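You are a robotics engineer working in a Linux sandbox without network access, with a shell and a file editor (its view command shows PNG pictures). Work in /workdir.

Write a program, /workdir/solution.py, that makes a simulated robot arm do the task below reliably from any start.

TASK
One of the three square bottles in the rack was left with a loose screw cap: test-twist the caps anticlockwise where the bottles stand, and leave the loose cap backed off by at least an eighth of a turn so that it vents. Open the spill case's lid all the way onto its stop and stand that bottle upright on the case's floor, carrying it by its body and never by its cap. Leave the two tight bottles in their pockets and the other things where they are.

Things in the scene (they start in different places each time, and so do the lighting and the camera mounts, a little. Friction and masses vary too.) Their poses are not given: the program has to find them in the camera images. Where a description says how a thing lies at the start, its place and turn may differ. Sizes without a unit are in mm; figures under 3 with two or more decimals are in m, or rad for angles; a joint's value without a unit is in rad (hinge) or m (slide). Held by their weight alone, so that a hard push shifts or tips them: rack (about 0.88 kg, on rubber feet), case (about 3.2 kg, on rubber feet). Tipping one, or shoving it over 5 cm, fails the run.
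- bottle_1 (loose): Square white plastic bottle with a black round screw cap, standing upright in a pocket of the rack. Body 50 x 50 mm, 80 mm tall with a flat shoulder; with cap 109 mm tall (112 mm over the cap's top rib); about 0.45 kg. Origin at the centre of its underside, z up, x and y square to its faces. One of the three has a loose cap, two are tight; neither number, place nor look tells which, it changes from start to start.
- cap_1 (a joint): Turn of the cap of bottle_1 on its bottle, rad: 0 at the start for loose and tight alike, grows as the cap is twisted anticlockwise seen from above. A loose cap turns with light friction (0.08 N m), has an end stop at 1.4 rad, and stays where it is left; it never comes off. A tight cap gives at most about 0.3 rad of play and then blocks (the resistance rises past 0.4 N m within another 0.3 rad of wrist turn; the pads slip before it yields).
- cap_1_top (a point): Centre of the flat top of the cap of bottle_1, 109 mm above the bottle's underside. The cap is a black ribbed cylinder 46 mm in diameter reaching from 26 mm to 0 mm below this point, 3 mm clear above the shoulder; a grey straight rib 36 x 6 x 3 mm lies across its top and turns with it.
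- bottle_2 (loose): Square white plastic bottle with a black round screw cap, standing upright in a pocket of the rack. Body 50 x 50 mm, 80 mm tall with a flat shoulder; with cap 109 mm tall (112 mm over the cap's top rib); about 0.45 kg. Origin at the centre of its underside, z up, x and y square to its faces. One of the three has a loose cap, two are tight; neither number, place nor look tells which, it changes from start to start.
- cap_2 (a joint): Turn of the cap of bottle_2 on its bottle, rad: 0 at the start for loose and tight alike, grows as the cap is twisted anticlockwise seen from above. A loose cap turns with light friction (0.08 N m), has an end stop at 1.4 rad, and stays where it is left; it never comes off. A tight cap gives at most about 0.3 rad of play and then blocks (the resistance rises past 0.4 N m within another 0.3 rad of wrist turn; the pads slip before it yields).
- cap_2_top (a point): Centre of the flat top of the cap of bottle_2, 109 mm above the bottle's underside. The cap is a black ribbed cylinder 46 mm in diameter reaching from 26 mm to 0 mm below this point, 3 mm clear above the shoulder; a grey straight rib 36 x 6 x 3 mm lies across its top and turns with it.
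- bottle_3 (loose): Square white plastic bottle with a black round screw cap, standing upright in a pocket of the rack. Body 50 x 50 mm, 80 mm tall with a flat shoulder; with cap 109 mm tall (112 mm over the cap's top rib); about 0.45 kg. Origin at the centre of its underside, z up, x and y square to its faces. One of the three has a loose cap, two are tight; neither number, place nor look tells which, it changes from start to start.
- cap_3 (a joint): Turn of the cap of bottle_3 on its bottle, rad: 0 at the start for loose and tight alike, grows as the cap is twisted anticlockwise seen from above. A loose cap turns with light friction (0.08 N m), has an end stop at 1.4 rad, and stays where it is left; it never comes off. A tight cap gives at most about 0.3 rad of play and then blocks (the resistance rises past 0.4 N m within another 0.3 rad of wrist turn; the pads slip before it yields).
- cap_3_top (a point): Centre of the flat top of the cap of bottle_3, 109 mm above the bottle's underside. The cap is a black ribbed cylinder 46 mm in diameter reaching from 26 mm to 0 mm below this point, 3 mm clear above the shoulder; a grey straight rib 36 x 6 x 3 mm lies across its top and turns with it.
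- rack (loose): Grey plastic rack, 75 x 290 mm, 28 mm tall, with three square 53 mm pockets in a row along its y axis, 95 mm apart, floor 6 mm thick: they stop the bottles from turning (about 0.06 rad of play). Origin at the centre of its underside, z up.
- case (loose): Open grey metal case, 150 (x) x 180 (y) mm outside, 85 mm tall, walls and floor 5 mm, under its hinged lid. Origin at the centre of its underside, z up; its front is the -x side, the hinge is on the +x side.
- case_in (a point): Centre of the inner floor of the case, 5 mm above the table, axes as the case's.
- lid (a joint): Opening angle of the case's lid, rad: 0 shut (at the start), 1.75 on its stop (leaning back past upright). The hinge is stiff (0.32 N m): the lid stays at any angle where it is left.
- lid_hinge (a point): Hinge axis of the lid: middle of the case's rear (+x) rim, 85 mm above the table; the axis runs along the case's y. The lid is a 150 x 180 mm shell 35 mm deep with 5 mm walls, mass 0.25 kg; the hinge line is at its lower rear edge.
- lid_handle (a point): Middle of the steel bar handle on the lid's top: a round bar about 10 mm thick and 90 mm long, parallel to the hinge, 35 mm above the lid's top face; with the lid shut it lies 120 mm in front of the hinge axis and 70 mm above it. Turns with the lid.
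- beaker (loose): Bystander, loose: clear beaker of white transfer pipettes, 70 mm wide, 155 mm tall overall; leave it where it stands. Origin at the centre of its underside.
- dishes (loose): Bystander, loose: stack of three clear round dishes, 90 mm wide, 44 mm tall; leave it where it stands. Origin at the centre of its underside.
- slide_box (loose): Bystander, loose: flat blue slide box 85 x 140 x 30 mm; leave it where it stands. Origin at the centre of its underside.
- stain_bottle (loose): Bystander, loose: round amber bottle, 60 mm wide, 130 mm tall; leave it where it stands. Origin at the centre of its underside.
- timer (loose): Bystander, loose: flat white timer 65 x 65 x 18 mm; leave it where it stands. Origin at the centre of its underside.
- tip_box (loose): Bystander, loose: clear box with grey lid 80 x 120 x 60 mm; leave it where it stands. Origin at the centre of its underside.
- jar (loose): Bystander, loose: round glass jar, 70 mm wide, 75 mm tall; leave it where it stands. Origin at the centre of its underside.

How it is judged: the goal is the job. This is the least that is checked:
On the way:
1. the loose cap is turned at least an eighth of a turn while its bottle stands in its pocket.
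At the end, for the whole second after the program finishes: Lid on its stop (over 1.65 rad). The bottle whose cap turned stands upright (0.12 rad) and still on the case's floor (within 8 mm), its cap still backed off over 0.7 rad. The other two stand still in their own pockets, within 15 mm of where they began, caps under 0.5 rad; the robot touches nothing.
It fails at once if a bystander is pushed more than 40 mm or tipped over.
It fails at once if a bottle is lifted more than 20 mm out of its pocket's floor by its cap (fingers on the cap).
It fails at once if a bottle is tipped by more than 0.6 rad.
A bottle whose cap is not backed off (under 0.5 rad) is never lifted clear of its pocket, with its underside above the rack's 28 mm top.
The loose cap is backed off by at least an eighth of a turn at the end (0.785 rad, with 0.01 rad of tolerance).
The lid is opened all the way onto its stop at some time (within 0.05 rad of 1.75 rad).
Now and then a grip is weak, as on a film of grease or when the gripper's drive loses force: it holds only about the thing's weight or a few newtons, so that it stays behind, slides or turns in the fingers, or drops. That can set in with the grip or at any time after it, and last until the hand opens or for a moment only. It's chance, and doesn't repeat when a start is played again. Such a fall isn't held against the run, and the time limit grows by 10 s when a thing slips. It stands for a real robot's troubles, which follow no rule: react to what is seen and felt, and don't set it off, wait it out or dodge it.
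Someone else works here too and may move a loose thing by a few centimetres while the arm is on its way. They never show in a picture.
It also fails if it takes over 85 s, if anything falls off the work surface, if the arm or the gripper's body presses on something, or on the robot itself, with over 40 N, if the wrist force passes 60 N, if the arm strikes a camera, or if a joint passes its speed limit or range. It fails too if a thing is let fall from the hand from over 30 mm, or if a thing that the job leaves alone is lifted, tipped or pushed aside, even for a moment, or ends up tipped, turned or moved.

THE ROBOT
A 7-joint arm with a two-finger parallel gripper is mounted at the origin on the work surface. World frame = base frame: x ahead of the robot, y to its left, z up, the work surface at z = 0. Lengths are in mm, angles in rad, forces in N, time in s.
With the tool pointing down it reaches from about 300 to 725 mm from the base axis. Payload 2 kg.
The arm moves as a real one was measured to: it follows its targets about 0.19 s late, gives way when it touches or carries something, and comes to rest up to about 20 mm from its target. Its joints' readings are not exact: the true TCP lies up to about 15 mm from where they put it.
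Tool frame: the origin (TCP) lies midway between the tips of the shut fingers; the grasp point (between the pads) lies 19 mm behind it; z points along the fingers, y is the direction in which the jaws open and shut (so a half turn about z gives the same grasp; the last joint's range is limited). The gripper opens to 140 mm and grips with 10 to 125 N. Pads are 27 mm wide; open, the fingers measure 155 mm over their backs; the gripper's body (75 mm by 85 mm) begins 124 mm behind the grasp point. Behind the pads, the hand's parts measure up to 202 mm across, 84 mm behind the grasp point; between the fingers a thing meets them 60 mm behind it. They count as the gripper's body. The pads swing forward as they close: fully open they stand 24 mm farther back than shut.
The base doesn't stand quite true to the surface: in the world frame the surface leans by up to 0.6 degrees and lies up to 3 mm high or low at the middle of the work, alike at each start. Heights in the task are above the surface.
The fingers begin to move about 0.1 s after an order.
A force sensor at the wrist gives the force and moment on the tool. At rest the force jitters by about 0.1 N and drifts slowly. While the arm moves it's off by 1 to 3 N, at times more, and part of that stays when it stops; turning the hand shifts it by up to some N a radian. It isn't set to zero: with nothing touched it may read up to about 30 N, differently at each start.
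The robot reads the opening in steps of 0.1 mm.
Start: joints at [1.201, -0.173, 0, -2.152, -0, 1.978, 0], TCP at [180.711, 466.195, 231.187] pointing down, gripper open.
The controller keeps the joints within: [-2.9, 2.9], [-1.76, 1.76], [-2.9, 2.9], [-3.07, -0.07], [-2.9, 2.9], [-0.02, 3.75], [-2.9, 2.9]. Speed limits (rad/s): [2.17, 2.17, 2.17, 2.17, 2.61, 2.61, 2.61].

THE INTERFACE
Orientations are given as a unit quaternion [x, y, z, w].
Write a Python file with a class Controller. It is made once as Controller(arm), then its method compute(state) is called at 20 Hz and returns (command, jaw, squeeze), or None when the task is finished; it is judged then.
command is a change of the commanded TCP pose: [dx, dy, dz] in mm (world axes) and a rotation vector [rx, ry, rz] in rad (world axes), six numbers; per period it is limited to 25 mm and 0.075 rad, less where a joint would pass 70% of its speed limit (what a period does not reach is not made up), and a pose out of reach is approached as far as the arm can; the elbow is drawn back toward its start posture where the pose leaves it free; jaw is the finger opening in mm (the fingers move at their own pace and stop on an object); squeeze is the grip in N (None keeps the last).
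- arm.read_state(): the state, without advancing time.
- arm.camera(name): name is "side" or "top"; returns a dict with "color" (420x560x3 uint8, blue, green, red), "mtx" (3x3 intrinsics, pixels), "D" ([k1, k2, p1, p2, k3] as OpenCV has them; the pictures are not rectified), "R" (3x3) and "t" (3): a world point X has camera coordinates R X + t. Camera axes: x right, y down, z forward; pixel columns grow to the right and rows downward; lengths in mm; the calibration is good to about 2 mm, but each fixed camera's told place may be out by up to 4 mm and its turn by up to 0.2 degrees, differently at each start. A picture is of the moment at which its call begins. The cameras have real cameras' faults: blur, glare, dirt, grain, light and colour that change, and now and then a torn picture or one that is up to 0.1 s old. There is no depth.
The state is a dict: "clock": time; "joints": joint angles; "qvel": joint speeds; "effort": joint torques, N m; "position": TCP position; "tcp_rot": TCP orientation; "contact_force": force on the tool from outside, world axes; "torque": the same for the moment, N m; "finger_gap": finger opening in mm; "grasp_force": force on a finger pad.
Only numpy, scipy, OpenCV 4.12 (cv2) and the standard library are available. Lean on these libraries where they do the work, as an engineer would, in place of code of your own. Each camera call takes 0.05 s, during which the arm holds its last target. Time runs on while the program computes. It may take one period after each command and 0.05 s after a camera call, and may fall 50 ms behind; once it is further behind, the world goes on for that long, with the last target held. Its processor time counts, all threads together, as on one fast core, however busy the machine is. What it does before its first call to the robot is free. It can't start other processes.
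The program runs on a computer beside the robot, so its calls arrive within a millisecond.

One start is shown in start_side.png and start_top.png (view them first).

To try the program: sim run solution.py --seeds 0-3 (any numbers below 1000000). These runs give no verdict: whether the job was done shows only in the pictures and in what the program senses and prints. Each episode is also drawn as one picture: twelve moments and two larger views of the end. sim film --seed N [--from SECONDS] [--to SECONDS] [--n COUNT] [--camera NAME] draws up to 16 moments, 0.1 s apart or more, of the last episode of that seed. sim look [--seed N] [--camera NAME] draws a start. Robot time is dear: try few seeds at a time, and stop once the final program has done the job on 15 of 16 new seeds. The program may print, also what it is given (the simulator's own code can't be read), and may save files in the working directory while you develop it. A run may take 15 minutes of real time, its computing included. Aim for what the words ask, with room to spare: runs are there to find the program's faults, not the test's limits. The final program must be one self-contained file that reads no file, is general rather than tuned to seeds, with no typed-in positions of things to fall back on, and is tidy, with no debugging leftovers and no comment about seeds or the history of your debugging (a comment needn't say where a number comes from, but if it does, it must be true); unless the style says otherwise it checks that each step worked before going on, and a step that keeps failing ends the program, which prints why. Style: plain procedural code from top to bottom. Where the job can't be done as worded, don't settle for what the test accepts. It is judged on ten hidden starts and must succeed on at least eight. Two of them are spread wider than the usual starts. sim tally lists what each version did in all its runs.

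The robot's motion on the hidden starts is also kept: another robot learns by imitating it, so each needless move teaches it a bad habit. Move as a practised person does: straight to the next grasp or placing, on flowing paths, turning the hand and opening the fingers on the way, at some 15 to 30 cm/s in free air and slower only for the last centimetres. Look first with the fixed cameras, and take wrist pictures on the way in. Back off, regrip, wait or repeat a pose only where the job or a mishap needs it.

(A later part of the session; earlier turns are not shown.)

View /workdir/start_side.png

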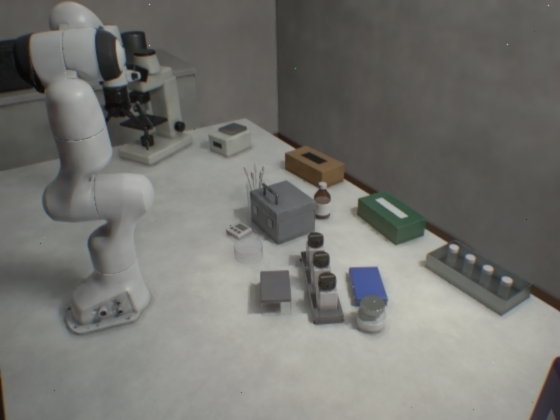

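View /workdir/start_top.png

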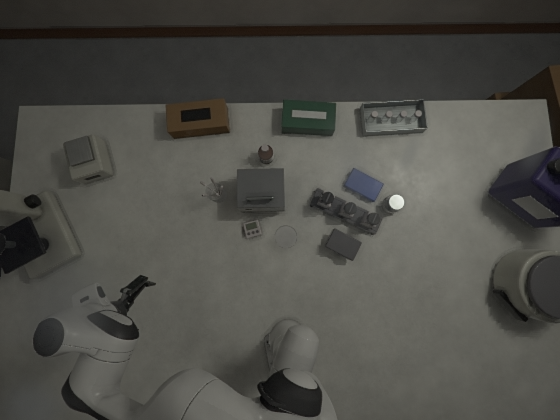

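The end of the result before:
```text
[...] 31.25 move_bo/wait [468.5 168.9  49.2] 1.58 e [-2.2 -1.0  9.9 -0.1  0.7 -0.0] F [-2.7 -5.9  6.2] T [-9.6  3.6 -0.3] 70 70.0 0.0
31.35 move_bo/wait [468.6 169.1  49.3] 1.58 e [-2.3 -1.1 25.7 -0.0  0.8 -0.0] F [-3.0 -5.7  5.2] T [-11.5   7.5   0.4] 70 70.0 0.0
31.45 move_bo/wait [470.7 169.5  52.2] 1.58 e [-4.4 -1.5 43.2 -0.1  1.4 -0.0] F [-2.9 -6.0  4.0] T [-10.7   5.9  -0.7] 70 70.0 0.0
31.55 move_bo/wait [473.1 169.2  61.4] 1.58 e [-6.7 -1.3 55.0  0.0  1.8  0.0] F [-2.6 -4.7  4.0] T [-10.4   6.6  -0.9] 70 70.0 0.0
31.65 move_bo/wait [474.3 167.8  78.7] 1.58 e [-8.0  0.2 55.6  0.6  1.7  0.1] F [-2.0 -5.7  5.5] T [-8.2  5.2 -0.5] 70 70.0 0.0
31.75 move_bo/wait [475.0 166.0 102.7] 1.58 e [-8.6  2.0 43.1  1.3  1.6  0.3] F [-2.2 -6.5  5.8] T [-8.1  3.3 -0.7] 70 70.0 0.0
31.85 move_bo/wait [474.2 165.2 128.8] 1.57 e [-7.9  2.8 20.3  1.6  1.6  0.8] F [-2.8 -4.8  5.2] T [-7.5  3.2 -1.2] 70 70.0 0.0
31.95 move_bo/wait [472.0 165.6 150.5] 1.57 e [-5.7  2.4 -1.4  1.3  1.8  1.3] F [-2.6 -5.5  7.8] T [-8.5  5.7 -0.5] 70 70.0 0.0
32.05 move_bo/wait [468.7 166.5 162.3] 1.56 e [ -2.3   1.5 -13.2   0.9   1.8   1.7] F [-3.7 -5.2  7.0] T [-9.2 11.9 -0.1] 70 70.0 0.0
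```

```bash
cd /workdir; cat > dev/ident.py <<'E'
import pickle,numpy as np,cv2,sys
from scipy.spatial.transform import Rotation as Ro
np.set_printoptions(precision=4,suppress=True,linewidth=200)
def fk(q):
    T=np.eye(4);o=[];z=[]
    for (a,d,al),t in zip([(0,333,0),(0,0,-1),(0,316,1),(82.5,0,1),(-82.5,384,-1),(0,0,1),(88,0,1)],q):
        A=np.eye(4);A[:3,:3]=Ro.from_euler('XZ',[al*np.pi/2,t]).as_matrix();A[:3,3]=np.array([a,0,0])+A[:3,2]*d;T=T@A
        o.append(T[:3,3]);z.append(T[:3,2])
    p=T[:3,3]+350.866*T[:3,2]
    return p,T[:3,:3],np.vstack([np.cross(z,p-np.array(o)).T,np.array(z).T])
def load(n):
    log,_=pickle.load(open(f'/workdir/data/{n}.pkl','rb'));out=[]
    if n[0]=='e': return [(st,p,Ro.from_quat(q)) for st,p,q,j in log]
    p=log[0]['st']['position'].copy();R=Ro.from_quat(log[0]['st']['tcp_rot'])
    for l in log:
        p=p+l['cmd'][0][:3];R=Ro.from_rotvec(l['cmd'][0][3:])*R;out.append((l['st'],p,R))
    return out
def plot(t,rows,fn,W=1700,H=150):
    im=np.full((H*len(rows),W,3),255,np.uint8)
    for i,(name,sc,ys) in enumerate(rows):
        cv2.line(im,(0,H*i+H//2),(W,H*i+H//2),(200,200,200));cv2.line(im,(0,H*i),(W,H*i),(0,0,0))
        for y,c in zip(ys,[(0,0,255),(255,0,0),(0,150,0),(0,0,0)]):
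            cv2.polylines(im,[np.c_[t/t[-1]*W,H*i+H/2-np.clip(y/sc,-1,1)*H/2].astype(np.int32)],False,c,1,cv2.LINE_AA)
        cv2.putText(im,f'{name} +-{sc}',(3,H*i+14),0,.5,0)
    for s in range(0,int(t[-1])+1,2): cv2.putText(im,str(s),(int(s/t[-1]*W),H*len(rows)-3),0,.4,0)
    cv2.imwrite(fn,im)
if __name__=='__main__':
    D=load('e0')+load('r19')
    E=[];V=[];
    for st,p,R in D:
        J=fk(st['joints'])[2];e=np.r_[p-st['position'],(R*Ro.from_quat(st['tcp_rot']).inv()).as_rotvec()]
        E.append(np.linalg.pinv(J)@e);V.append(st['qvel'])
    E=np.array(E);V=np.array(V);t=np.arange(len(E))*.05
    g=np.array([d[0]['grasp_force']>0 for d in D])*.035
    plot(t,[(f'j{i+1}',.04,[E[:,i]-.22*V[:,i],V[:,i]*.1,g]) for i in range(7)],'/workdir/pics/x.png',H=190)
E
python3 dev/ident.py; sim tally | tail -3
```

View /workdir/pics/x.png

View /workdir/pics/film_28_19.png

```text
version 3, dev/exp1.py: 3 runs, on seeds 0,2,16; peak wrist force 1 N, highest fall 0 mm, largest shift of a thing to be left alone 0 mm
version 4, dev/logged.py: 1 runs, on seeds 19; peak wrist force 20 N, highest fall 1 mm, largest shift of a thing to be left alone 411 mm
The program as it stands hasn't run.
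```

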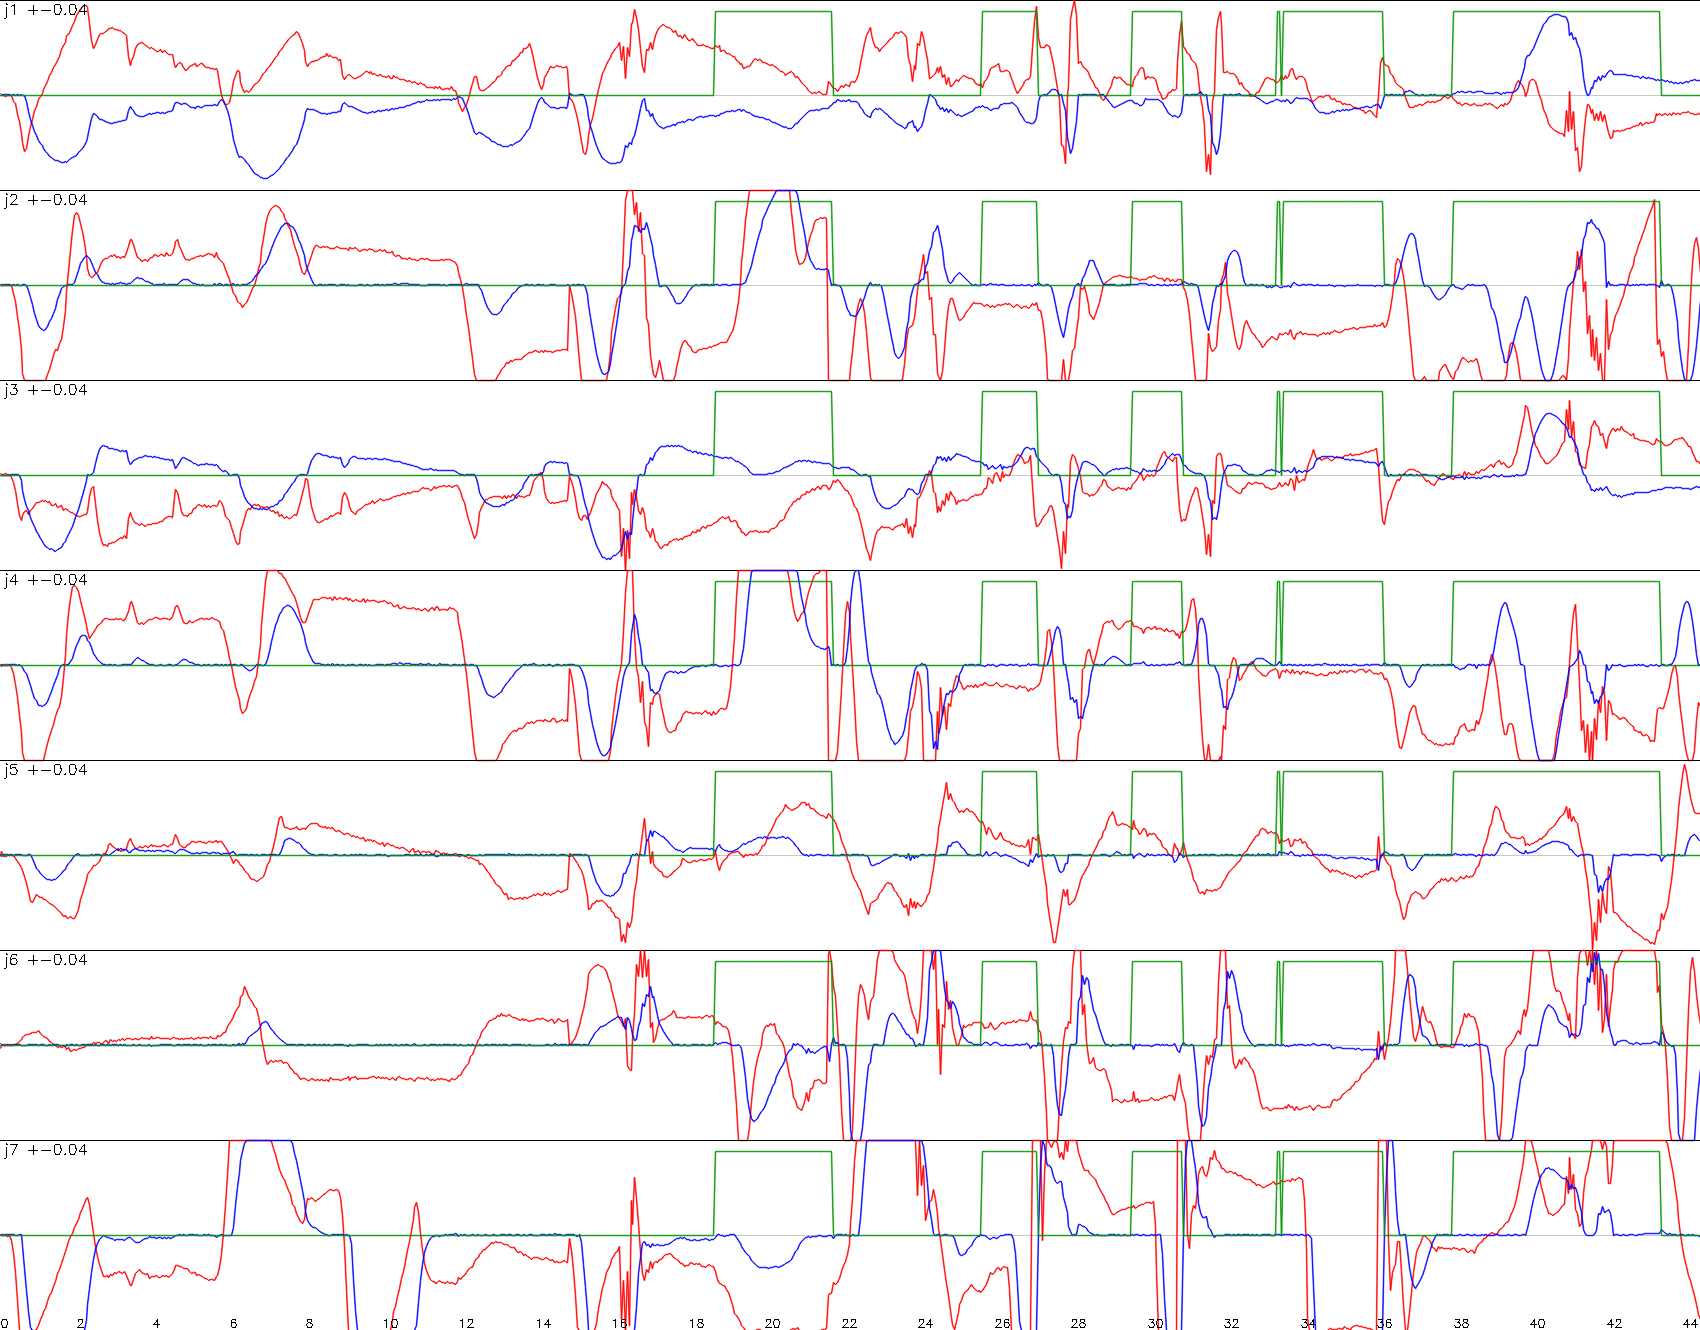

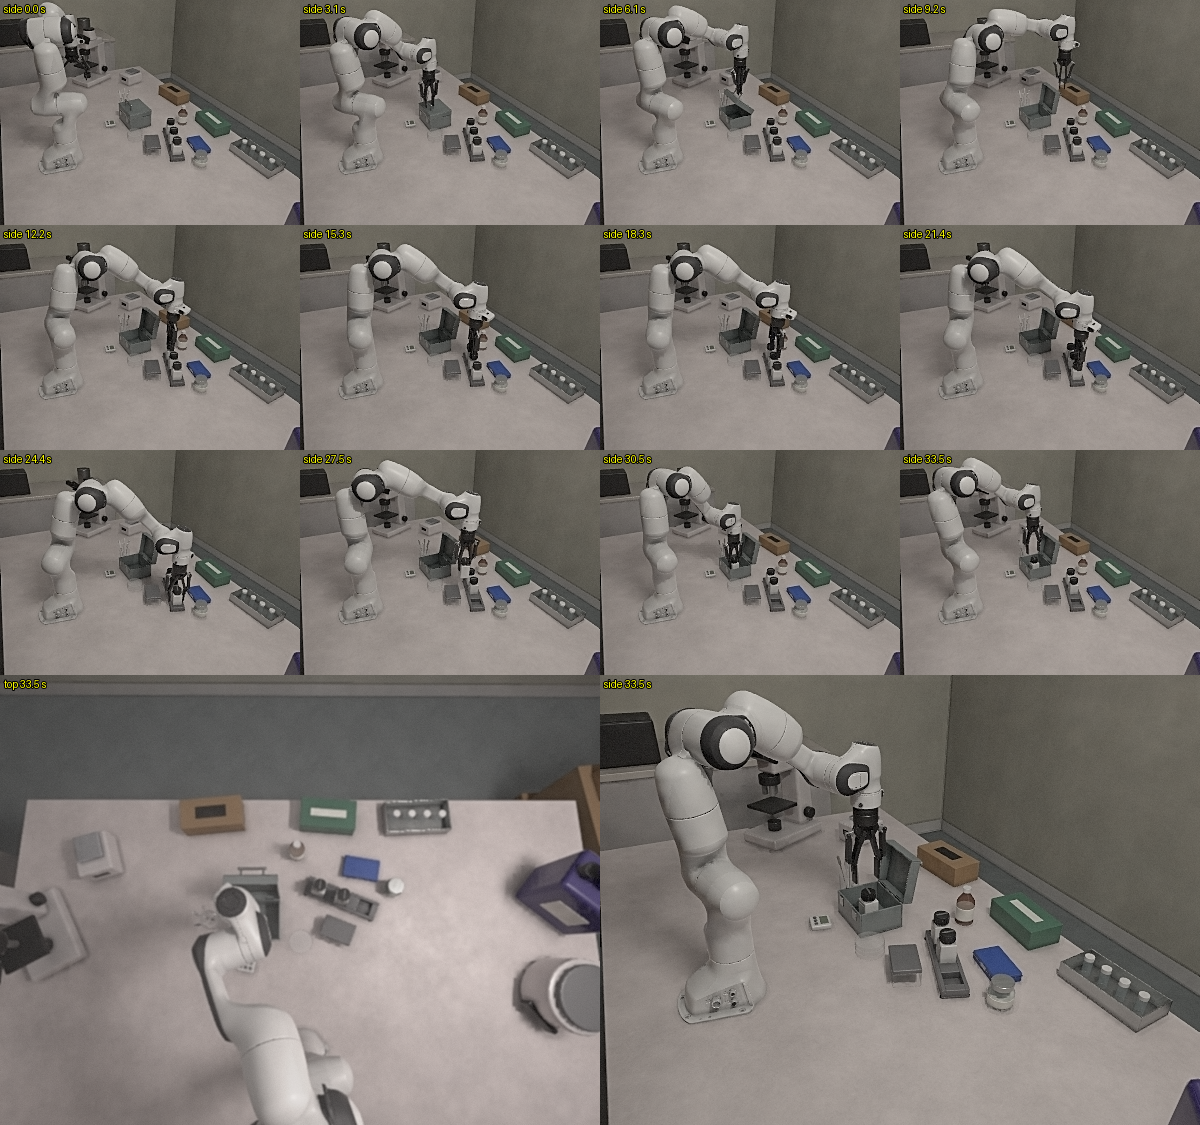

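```bash
cd /workdir; python3 - <<'E'
s=open('dev/exp1.py').read()
a,b=s.index('        yield from s.move([450,200,230]'),s.index('        pickle.dump')
s=s[:a]+'''        for p,y,T,h in [([480,250,300],1.5,1.8,0),([480,250,220],1.5,.8,.5),([700,200,280],1.5,1.3,.3),([700,200,340],1.5,.6,.2),([560,-80,260],0,1.9,0),([560,-80,150],0,1,.5),([560,-80,195],0,.5,0),([530,-170,195],0,.7,0),([530,-170,150],0,.7,.5),([530,-176,150],0,.2,.4),([536,-176,150],0.6,.8,.4),([420,-330,200],0,1.1,0),([420,-330,150],0,.7,.5),([420,-330,280],0,1,0),([450,150,280],0.5,2.2,.5)]:
            yield from s.move(p,down(y),T,60,h)
'''+s[b:]
s=s.replace("        s.pics.append((s.st,s.arm.camera('side'),s.arm.camera('top')))\n","")
open('dev/exp2.py','w').write(s)
E
sim run dev/exp2.py --seeds 19; mv data/e_*.pkl data/e19.pkl
cat > dev/model.py <<'E'
import sys; sys.path.insert(0,'/workdir/dev')
from ident import *
from scipy.optimize import least_squares
DH=[(0,333,0),(0,0,-1),(0,316,1),(82.5,0,1),(-82.5,384,-1),(0,0,1),(88,0,1)]
MS=[(4.97,[0,0,-50]),(.65,[0,-29,3]),(3.23,[27,39,-66]),(3.59,[-53,104,27]),(1.23,[-12,41,-38]),(1.67,[60,-14,-10]),(1.8,[4,0,135])]
def mass(q):
    T=np.eye(4);o=[];z=[];M=np.zeros((7,7))
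    for i,((a,d,al),t) in enumerate(zip(DH,q)):
        A=np.eye(4);A[:3,:3]=Ro.from_euler('XZ',[al*np.pi/2,t]).as_matrix();A[:3,3]=np.array([a,0,0])+A[:3,2]*d;T=T@A
        o.append(T[:3,3]);z.append(T[:3,2]);c=T[:3,3]+T[:3,:3]@MS[i][1]
        Jv=np.cross(z,c-np.array(o))/1000;M[:i+1,:i+1]+=MS[i][0]*Jv@Jv.T+.012*np.array(z)@np.array(z).T
    return M
SC=np.array([1e-3]*3+[1]*3)
def ik(qd,p,R,q0,kn):
    for it in range(3):
        x,Rm,J=fk(qd);J=J*SC[:,None];Ji=np.linalg.pinv(J)
        qd=qd+Ji@(np.r_[p-x,(R*Ro.from_matrix(Rm).inv()).as_rotvec()]*SC)+(it==0)*kn*(np.eye(7)-Ji@J)@(q0-qd)
    return qd
def prep(n,kn):
    D=load(n);q0=D[0][0]['joints'];qd=q0.copy();out=[]
    for i,(st,p,R) in enumerate(D[:-1]):
        qd=ik(qd,p,R,q0,kn);q=st['joints']
        for k in range(round((D[i+1][0]['clock']-st['clock'])/.05)): out.append((q,qd,fk(q)[2]*SC[:,None],mass(q),k==0))
    return out
def step(P,q,v,fr,hist,J,M,ext=0):
    kq,kd,f=P[:,:7],P[:,7:14],P[:,14:21];I=np.eye(7);dt=.0125
    A,B=J[:3].T@J[:3],J[3:].T@J[3:]
    K=kq[:,:,None]*I+P[:,21,None,None]*A+P[:,22,None,None]*B;Dm=kd[:,:,None]*I+P[:,23,None,None]*A+P[:,24,None,None]*B
    Mm=M+P[:,25,None,None]*I;W=np.linalg.inv(Mm+dt*Dm)
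    for k in range(4):
        u=np.clip(3+(k+1)/4-P[:,26]/.05,0,3.999);i=u.astype(int);w=(u-i)[:,None];qd=hist[i]*(1-w)+hist[i+1]*w
        v=np.einsum('nij,nj->ni',W,np.einsum('nij,nj->ni',Mm,v)+dt*(np.einsum('nij,nj->ni',K,qd-q)+ext+(P[:,27:34]-1))+fr)
        for it in range(3):
            for j in range(7):
                new=np.clip(fr[:,j]-v[:,j]/W[:,j,j],-f[:,j]*dt,f[:,j]*dt);v=v+W[:,:,j]*(new-fr[:,j])[:,None];fr[:,j]=new
        q=q+v*dt
    return q,v,fr
def sim(P,data):
    n=len(P);q=np.tile(data[0][0],(n,1));v=np.zeros((n,7));fr=v.copy();hist=np.tile(data[0][0],(5,1));res=[]
    for qm,qd,J,M,ok in data:
        if ok: res.append(np.c_[(q-qm)@J.T*[1000,1000,1000,200,200,100],(q-qm)[:,2]*15])
        hist=np.vstack([hist[1:],qd]);q,v,fr=step(P,q,v,fr,hist,J,M)
    return np.stack(res,1)
if __name__=='__main__':
    P0=np.array([40,30,50,25,35,25,10,4,6,5,5,3,2,1,.6,1,.6,1,.4,.3,.4,400,15,37,2,.1,.03]+[1]*7,float)
    best=None
    for kn in (.02,.04,.08,.15):
        data=[prep(n,kn) for n in('e0','e19')];r=np.concatenate([sim(P0[None],d) for d in data],1)[0];print(kn,r.std(0))
        if best is None or r[:,6].std()<best[0]: best=(r[:,6].std(),kn,data)
    data=best[2]
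    def R(X): return np.c_[np.concatenate([sim(P0*np.exp(X),d) for d in data],1).reshape(len(X),-1),X*3]
    def jac(x): r=R(np.vstack([x,x+.02*np.eye(len(x))]));return ((r[1:]-r[0])/.02).T
    o=least_squares(lambda x:R(x[None])[0],np.zeros(len(P0)),jac,max_nfev=20)
    P=P0*np.exp(o.x);print(P[:21].reshape(3,7),P[21:27],P[27:]-1);np.save('/workdir/data/P.npy',np.r_[P,best[1]])
    for d in data: r=sim(P[None],d)[0];print(r.std(0),np.abs(r).max(0))
E
time OMP_NUM_THREADS=1 python3 dev/model.py
```

```text
seed 19: ran (20.7 s)
  peaks (forces smoothed over 0.04 s; joint_speed as a share of its limit): {'wrist_N': 1.58, 'joint_speed': 0.59}
seed 19 drawn, picture: /workdir/pics/film_29_19.png
1 run
0.02 [20565.9292 20681.1204 21517.1655  5144.4876 12361.132   2439.5094   171.4266]
0.04 [ 88881.7315 245099.6882 137908.3591  18585.2378  42016.9742  55040.4177   3658.6223]
0.08 [383.9101 119.6487 234.2192  85.0922  28.4912  82.7836   7.5349]
0.15 [ 7.6635 10.7483 21.9394  7.3573  4.5537  3.1313  4.4927]
[[   0.3761 3573.7075    0.1905 1455.6989    0.1929   23.4094    0.6856]
 [   4.2222 1564.2732    0.5143  636.8411    3.5545    9.6925    0.2087]
 [   0.1722   79.4381    0.1989    0.3215    0.5748    0.4241    0.166 ]] [301.4027   8.5608  59.1551   1.8105   0.0133   0.0016] [ -0.9496 101.9921  -0.0258  -0.9697   0.0295  -0.7045  -0.0158]
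[ 4.383   5.3122 11.7331  3.5295  3.9709  0.806   1.2209] [10.7614 25.1262 49.0922 15.6127 12.4685  2.2386  2.3017]
[ 6.4256  5.2921 12.2496  5.071   5.8002  2.1003  1.0184] [27.346  32.0679 40.1949 17.3494 16.8724 14.3257  3.4045]

real	0m44.508s
user	0m43.811s
sys	0m0.201s
```

```bash
cd /workdir; cat > /tmp/d.py <<'E'
import sys; sys.path.insert(0,'/workdir/dev')
from model import *
for n in ('e0','e19'):
  d=prep(n,.04)
  P0=np.array([40,30,50,25,35,25,10,4,6,5,5,3,2,1,.6,1,.6,1,.4,.3,.4,400,15,37,2,.1,.03]+[1]*7,float)
  r=sim(P0[None],d)[0]
  for i in range(0,len(d),25): print(i,d[i][0].round(2),(d[i][1]-d[i][0]).round(2),r[min(i,len(r)-1)].round(1))
E
OMP_NUM_THREADS=1 python3 /tmp/d.py
```

```text
0 [ 1.2  -0.17  0.   -2.15 -0.    1.98  0.  ] [ 0. -0.  0. -0.  0.  0. -0.] [0. 0. 0. 0. 0. 0. 0.]
25 [ 1.13 -0.22 -0.11 -2.21 -0.02  1.98 -0.24] [-0.04 -0.08 -0.08 -0.06 -0.04  0.   -0.19] [ 13.4 -15.6   1.7  -3.   -2.4   2.2  -0.4]
50 [ 0.82 -0.24 -0.38 -2.21 -0.08  1.98 -1.06] [ 0.13  0.01 -0.12  0.03 -0.04 -0.   -0.  ] [ 4.2 -0.5  5.6  1.4 -4.   0.7 -1.9]
75 [ 0.7  -0.21 -0.26 -2.2  -0.07  1.98 -1.09] [ 0.24  0.   -0.23  0.03 -0.04 -0.    0.02] [ 3.3  2.7  7.6  2.4 -4.5  0.4 -3.7]
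100 [ 0.61 -0.2  -0.18 -2.19 -0.05  1.98 -1.1 ] [ 0.33 -0.   -0.3   0.03 -0.06 -0.    0.04] [ 3.5  2.7  9.9  2.5 -5.3  0.4 -4.9]
125 [ 0.56 -0.2  -0.12 -2.18 -0.03  1.98 -1.11] [ 0.36 -0.01 -0.36  0.02 -0.07  0.    0.06] [ 6.7 -5.  11.1  1.7 -6.1 -3.5 -5.6]
150 [ 0.23 -0.16 -0.22 -2.18 -0.03  2.02 -0.67] [ 0.39  0.05 -0.48  0.08 -0.04  0.    0.2 ] [ 6.6 -7.6  4.2  4.9 -4.6 -5.5 -7.3]
175 [-0.01  0.04 -0.26 -1.99  0.    2.04 -0.3 ] [ 0.48  0.03 -0.49  0.03  0.05 -0.02 -0.01] [ 1.5  2.1 -4.5  4.6 -0.4 -1.1 -8. ]
200 [-0.09  0.04 -0.17 -1.99  0.    2.04 -0.42] [ 0.52  0.03 -0.54  0.03  0.05 -0.02 -0.26] [ 1.6  1.1 -5.   4.2 -0.1  6.1 -8.5]
225 [-0.17  0.05 -0.1  -1.99  0.    2.04 -1.62] [ 0.55  0.03 -0.56  0.03  0.04 -0.02 -0.17] [ 0.9  1.  -4.4  3.1  0.2  0.3 -8.8]
250 [-0.2   0.05 -0.07 -1.99  0.    2.04 -1.75] [ 0.57  0.02 -0.59  0.02  0.04 -0.02 -0.05] [-6.8 -8.9 -2.1 -2.3  3.5  1.2 -9.3]
275 [-0.37 -0.01 -0.14 -2.06  0.    2.04 -1.75] [ 0.67 -0.08 -0.73 -0.05 -0.08  0.01  0.05] [ -7.8 -15.3  25.4 -12.1   0.2   2.1 -11.6]
300 [-0.53 -0.03 -0.18 -2.08  0.    2.04 -1.75] [ 0.88 -0.08 -0.85 -0.02 -0.12  0.01  0.06] [ -3.7 -13.2  32.5 -15.7  -0.1   2.8 -13.2]
0 [ 1.2  -0.17 -0.   -2.15  0.    1.98  0.  ] [ 0.  0. -0.  0.  0.  0. -0.] [0. 0. 0. 0. 0. 0. 0.]
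25 [ 1.09 -0.22 -0.16 -2.15 -0.03  1.95 -0.36] [-0.04 -0.01 -0.1   0.06 -0.03 -0.07 -0.2 ] [ 13.3 -19.4   7.   -3.5  -1.4   2.1  -0.4]
50 [ 0.82 -0.08 -0.32 -1.9  -0.03  1.83 -0.98] [ 0.1   0.01 -0.1  -0.07  0.01  0.08 -0.02] [-1.2  0.8 -0.5  0.9  0.3  0.5 -1.6]
75 [ 0.7  -0.03 -0.22 -2.02 -0.02  1.98 -1.01] [ 0.14  0.11 -0.21  0.16  0.05 -0.05 -0.1 ] [ 7.4  3.   6.2  2.2 -3.6  0.5 -2.9]
100 [ 0.38  0.64 -0.18 -0.93  0.1   1.57 -1.24] [ 0.02  0.04 -0.05  0.08  0.05 -0.05 -0.03] [-0.4 -2.8  4.3  4.   1.8  1.  -1.4]
125 [ 0.31  0.7  -0.1  -0.7   0.07  1.42 -1.19] [-103.27   66.36    5.26   87.12  -69.06  -70.33    9.37] [  8869.3 -91097.9 -13213.1 -11085.8   9392.3  -8967.6    198.1]
150 [ 0.15  0.07 -0.25 -1.81  0.02  1.86 -0.29] [ 705.03  -99.69  892.94 -663.42 -291.16  243.48 -195.13] [ -96580.1  848504.3 -260103.3  -33305.8   79030.1  199281.8   13966.5]
175 [ 0.05  0.08 -0.19 -2.09  0.01  2.16 -0.17] [ 644.17  -76.88  679.55 -651.8  -174.24  218.37 -245.51] [-125083.9  739147.2 -230601.4  -11565.6   73055.5  168978.2   10865.9]
200 [-0.02  0.03 -0.14 -2.05  0.01  2.11 -0.17] [ 349.08   83.29  642.96 -880.23  -22.35  293.88 -316.6 ] [-210607.3  620065.7 -368104.6   16358.8  116875.9  140641.1    9663.2]
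225 [-0.16  0.05 -0.15 -2.13  0.01  2.18 -0.3 ] [ 251.96   52.33  291.51 -768.24  -69.38  235.81 -203.85] [-247747.9  435402.2 -399423.1   30375.5  137880.3   94626.4    4766.9]
250 [-0.22  0.06 -0.11 -2.13  0.01  2.18 -0.35] [ 174.52  108.     91.16 -759.97  -51.22  223.55 -130.54] [-267827.3  276554.8 -374576.3   30139.8  124938.6   51534.5    1919.7]
275 [-0.27  0.06 -0.07 -2.13  0.01  2.19 -0.91] [ -88.74   41.26   87.97 -623.65  -84.13  280.98    7.12] [-230956.5   62826.4 -291985.3   10213.5   82211.2    9179.5    1352.4]
300 [-0.5  -0.04 -0.18 -2.16  0.01  2.13 -0.7 ] [-138.8  -141.41  102.24 -679.2   -78.21  497.42  -15.31] [-110176.7   42327.6 -175045.3   -5906.3   12282.8    2340.5    1882.5]
325 [-0.55 -0.03 -0.12 -2.17  0.01  2.15 -0.7 ] [-289.69 -262.81   55.88 -645.23 -109.13  480.26   21.03] [-158894.   -27760.8 -117890.2  -19737.2   -4560.3  -11512.1    1024.8]
350 [-0.54 -0.2   0.01 -2.1   0.01  1.9  -0.64] [-235.26 -256.89  118.09 -754.28  -10.17  467.15  -42.26] [-143152.1    4267.7 -193581.6   -3116.3   12738.9   -7189.3    1876.7]
375 [-0.12 -0.38  0.34 -2.24  0.11  1.9  -0.32] [ 172.79 -252.62   58.82 -900.71  340.45  445.32  -36.45] [-197561.6   94765.8 -292780.2   38817.5   46363.8    2997.8     595.2]
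```

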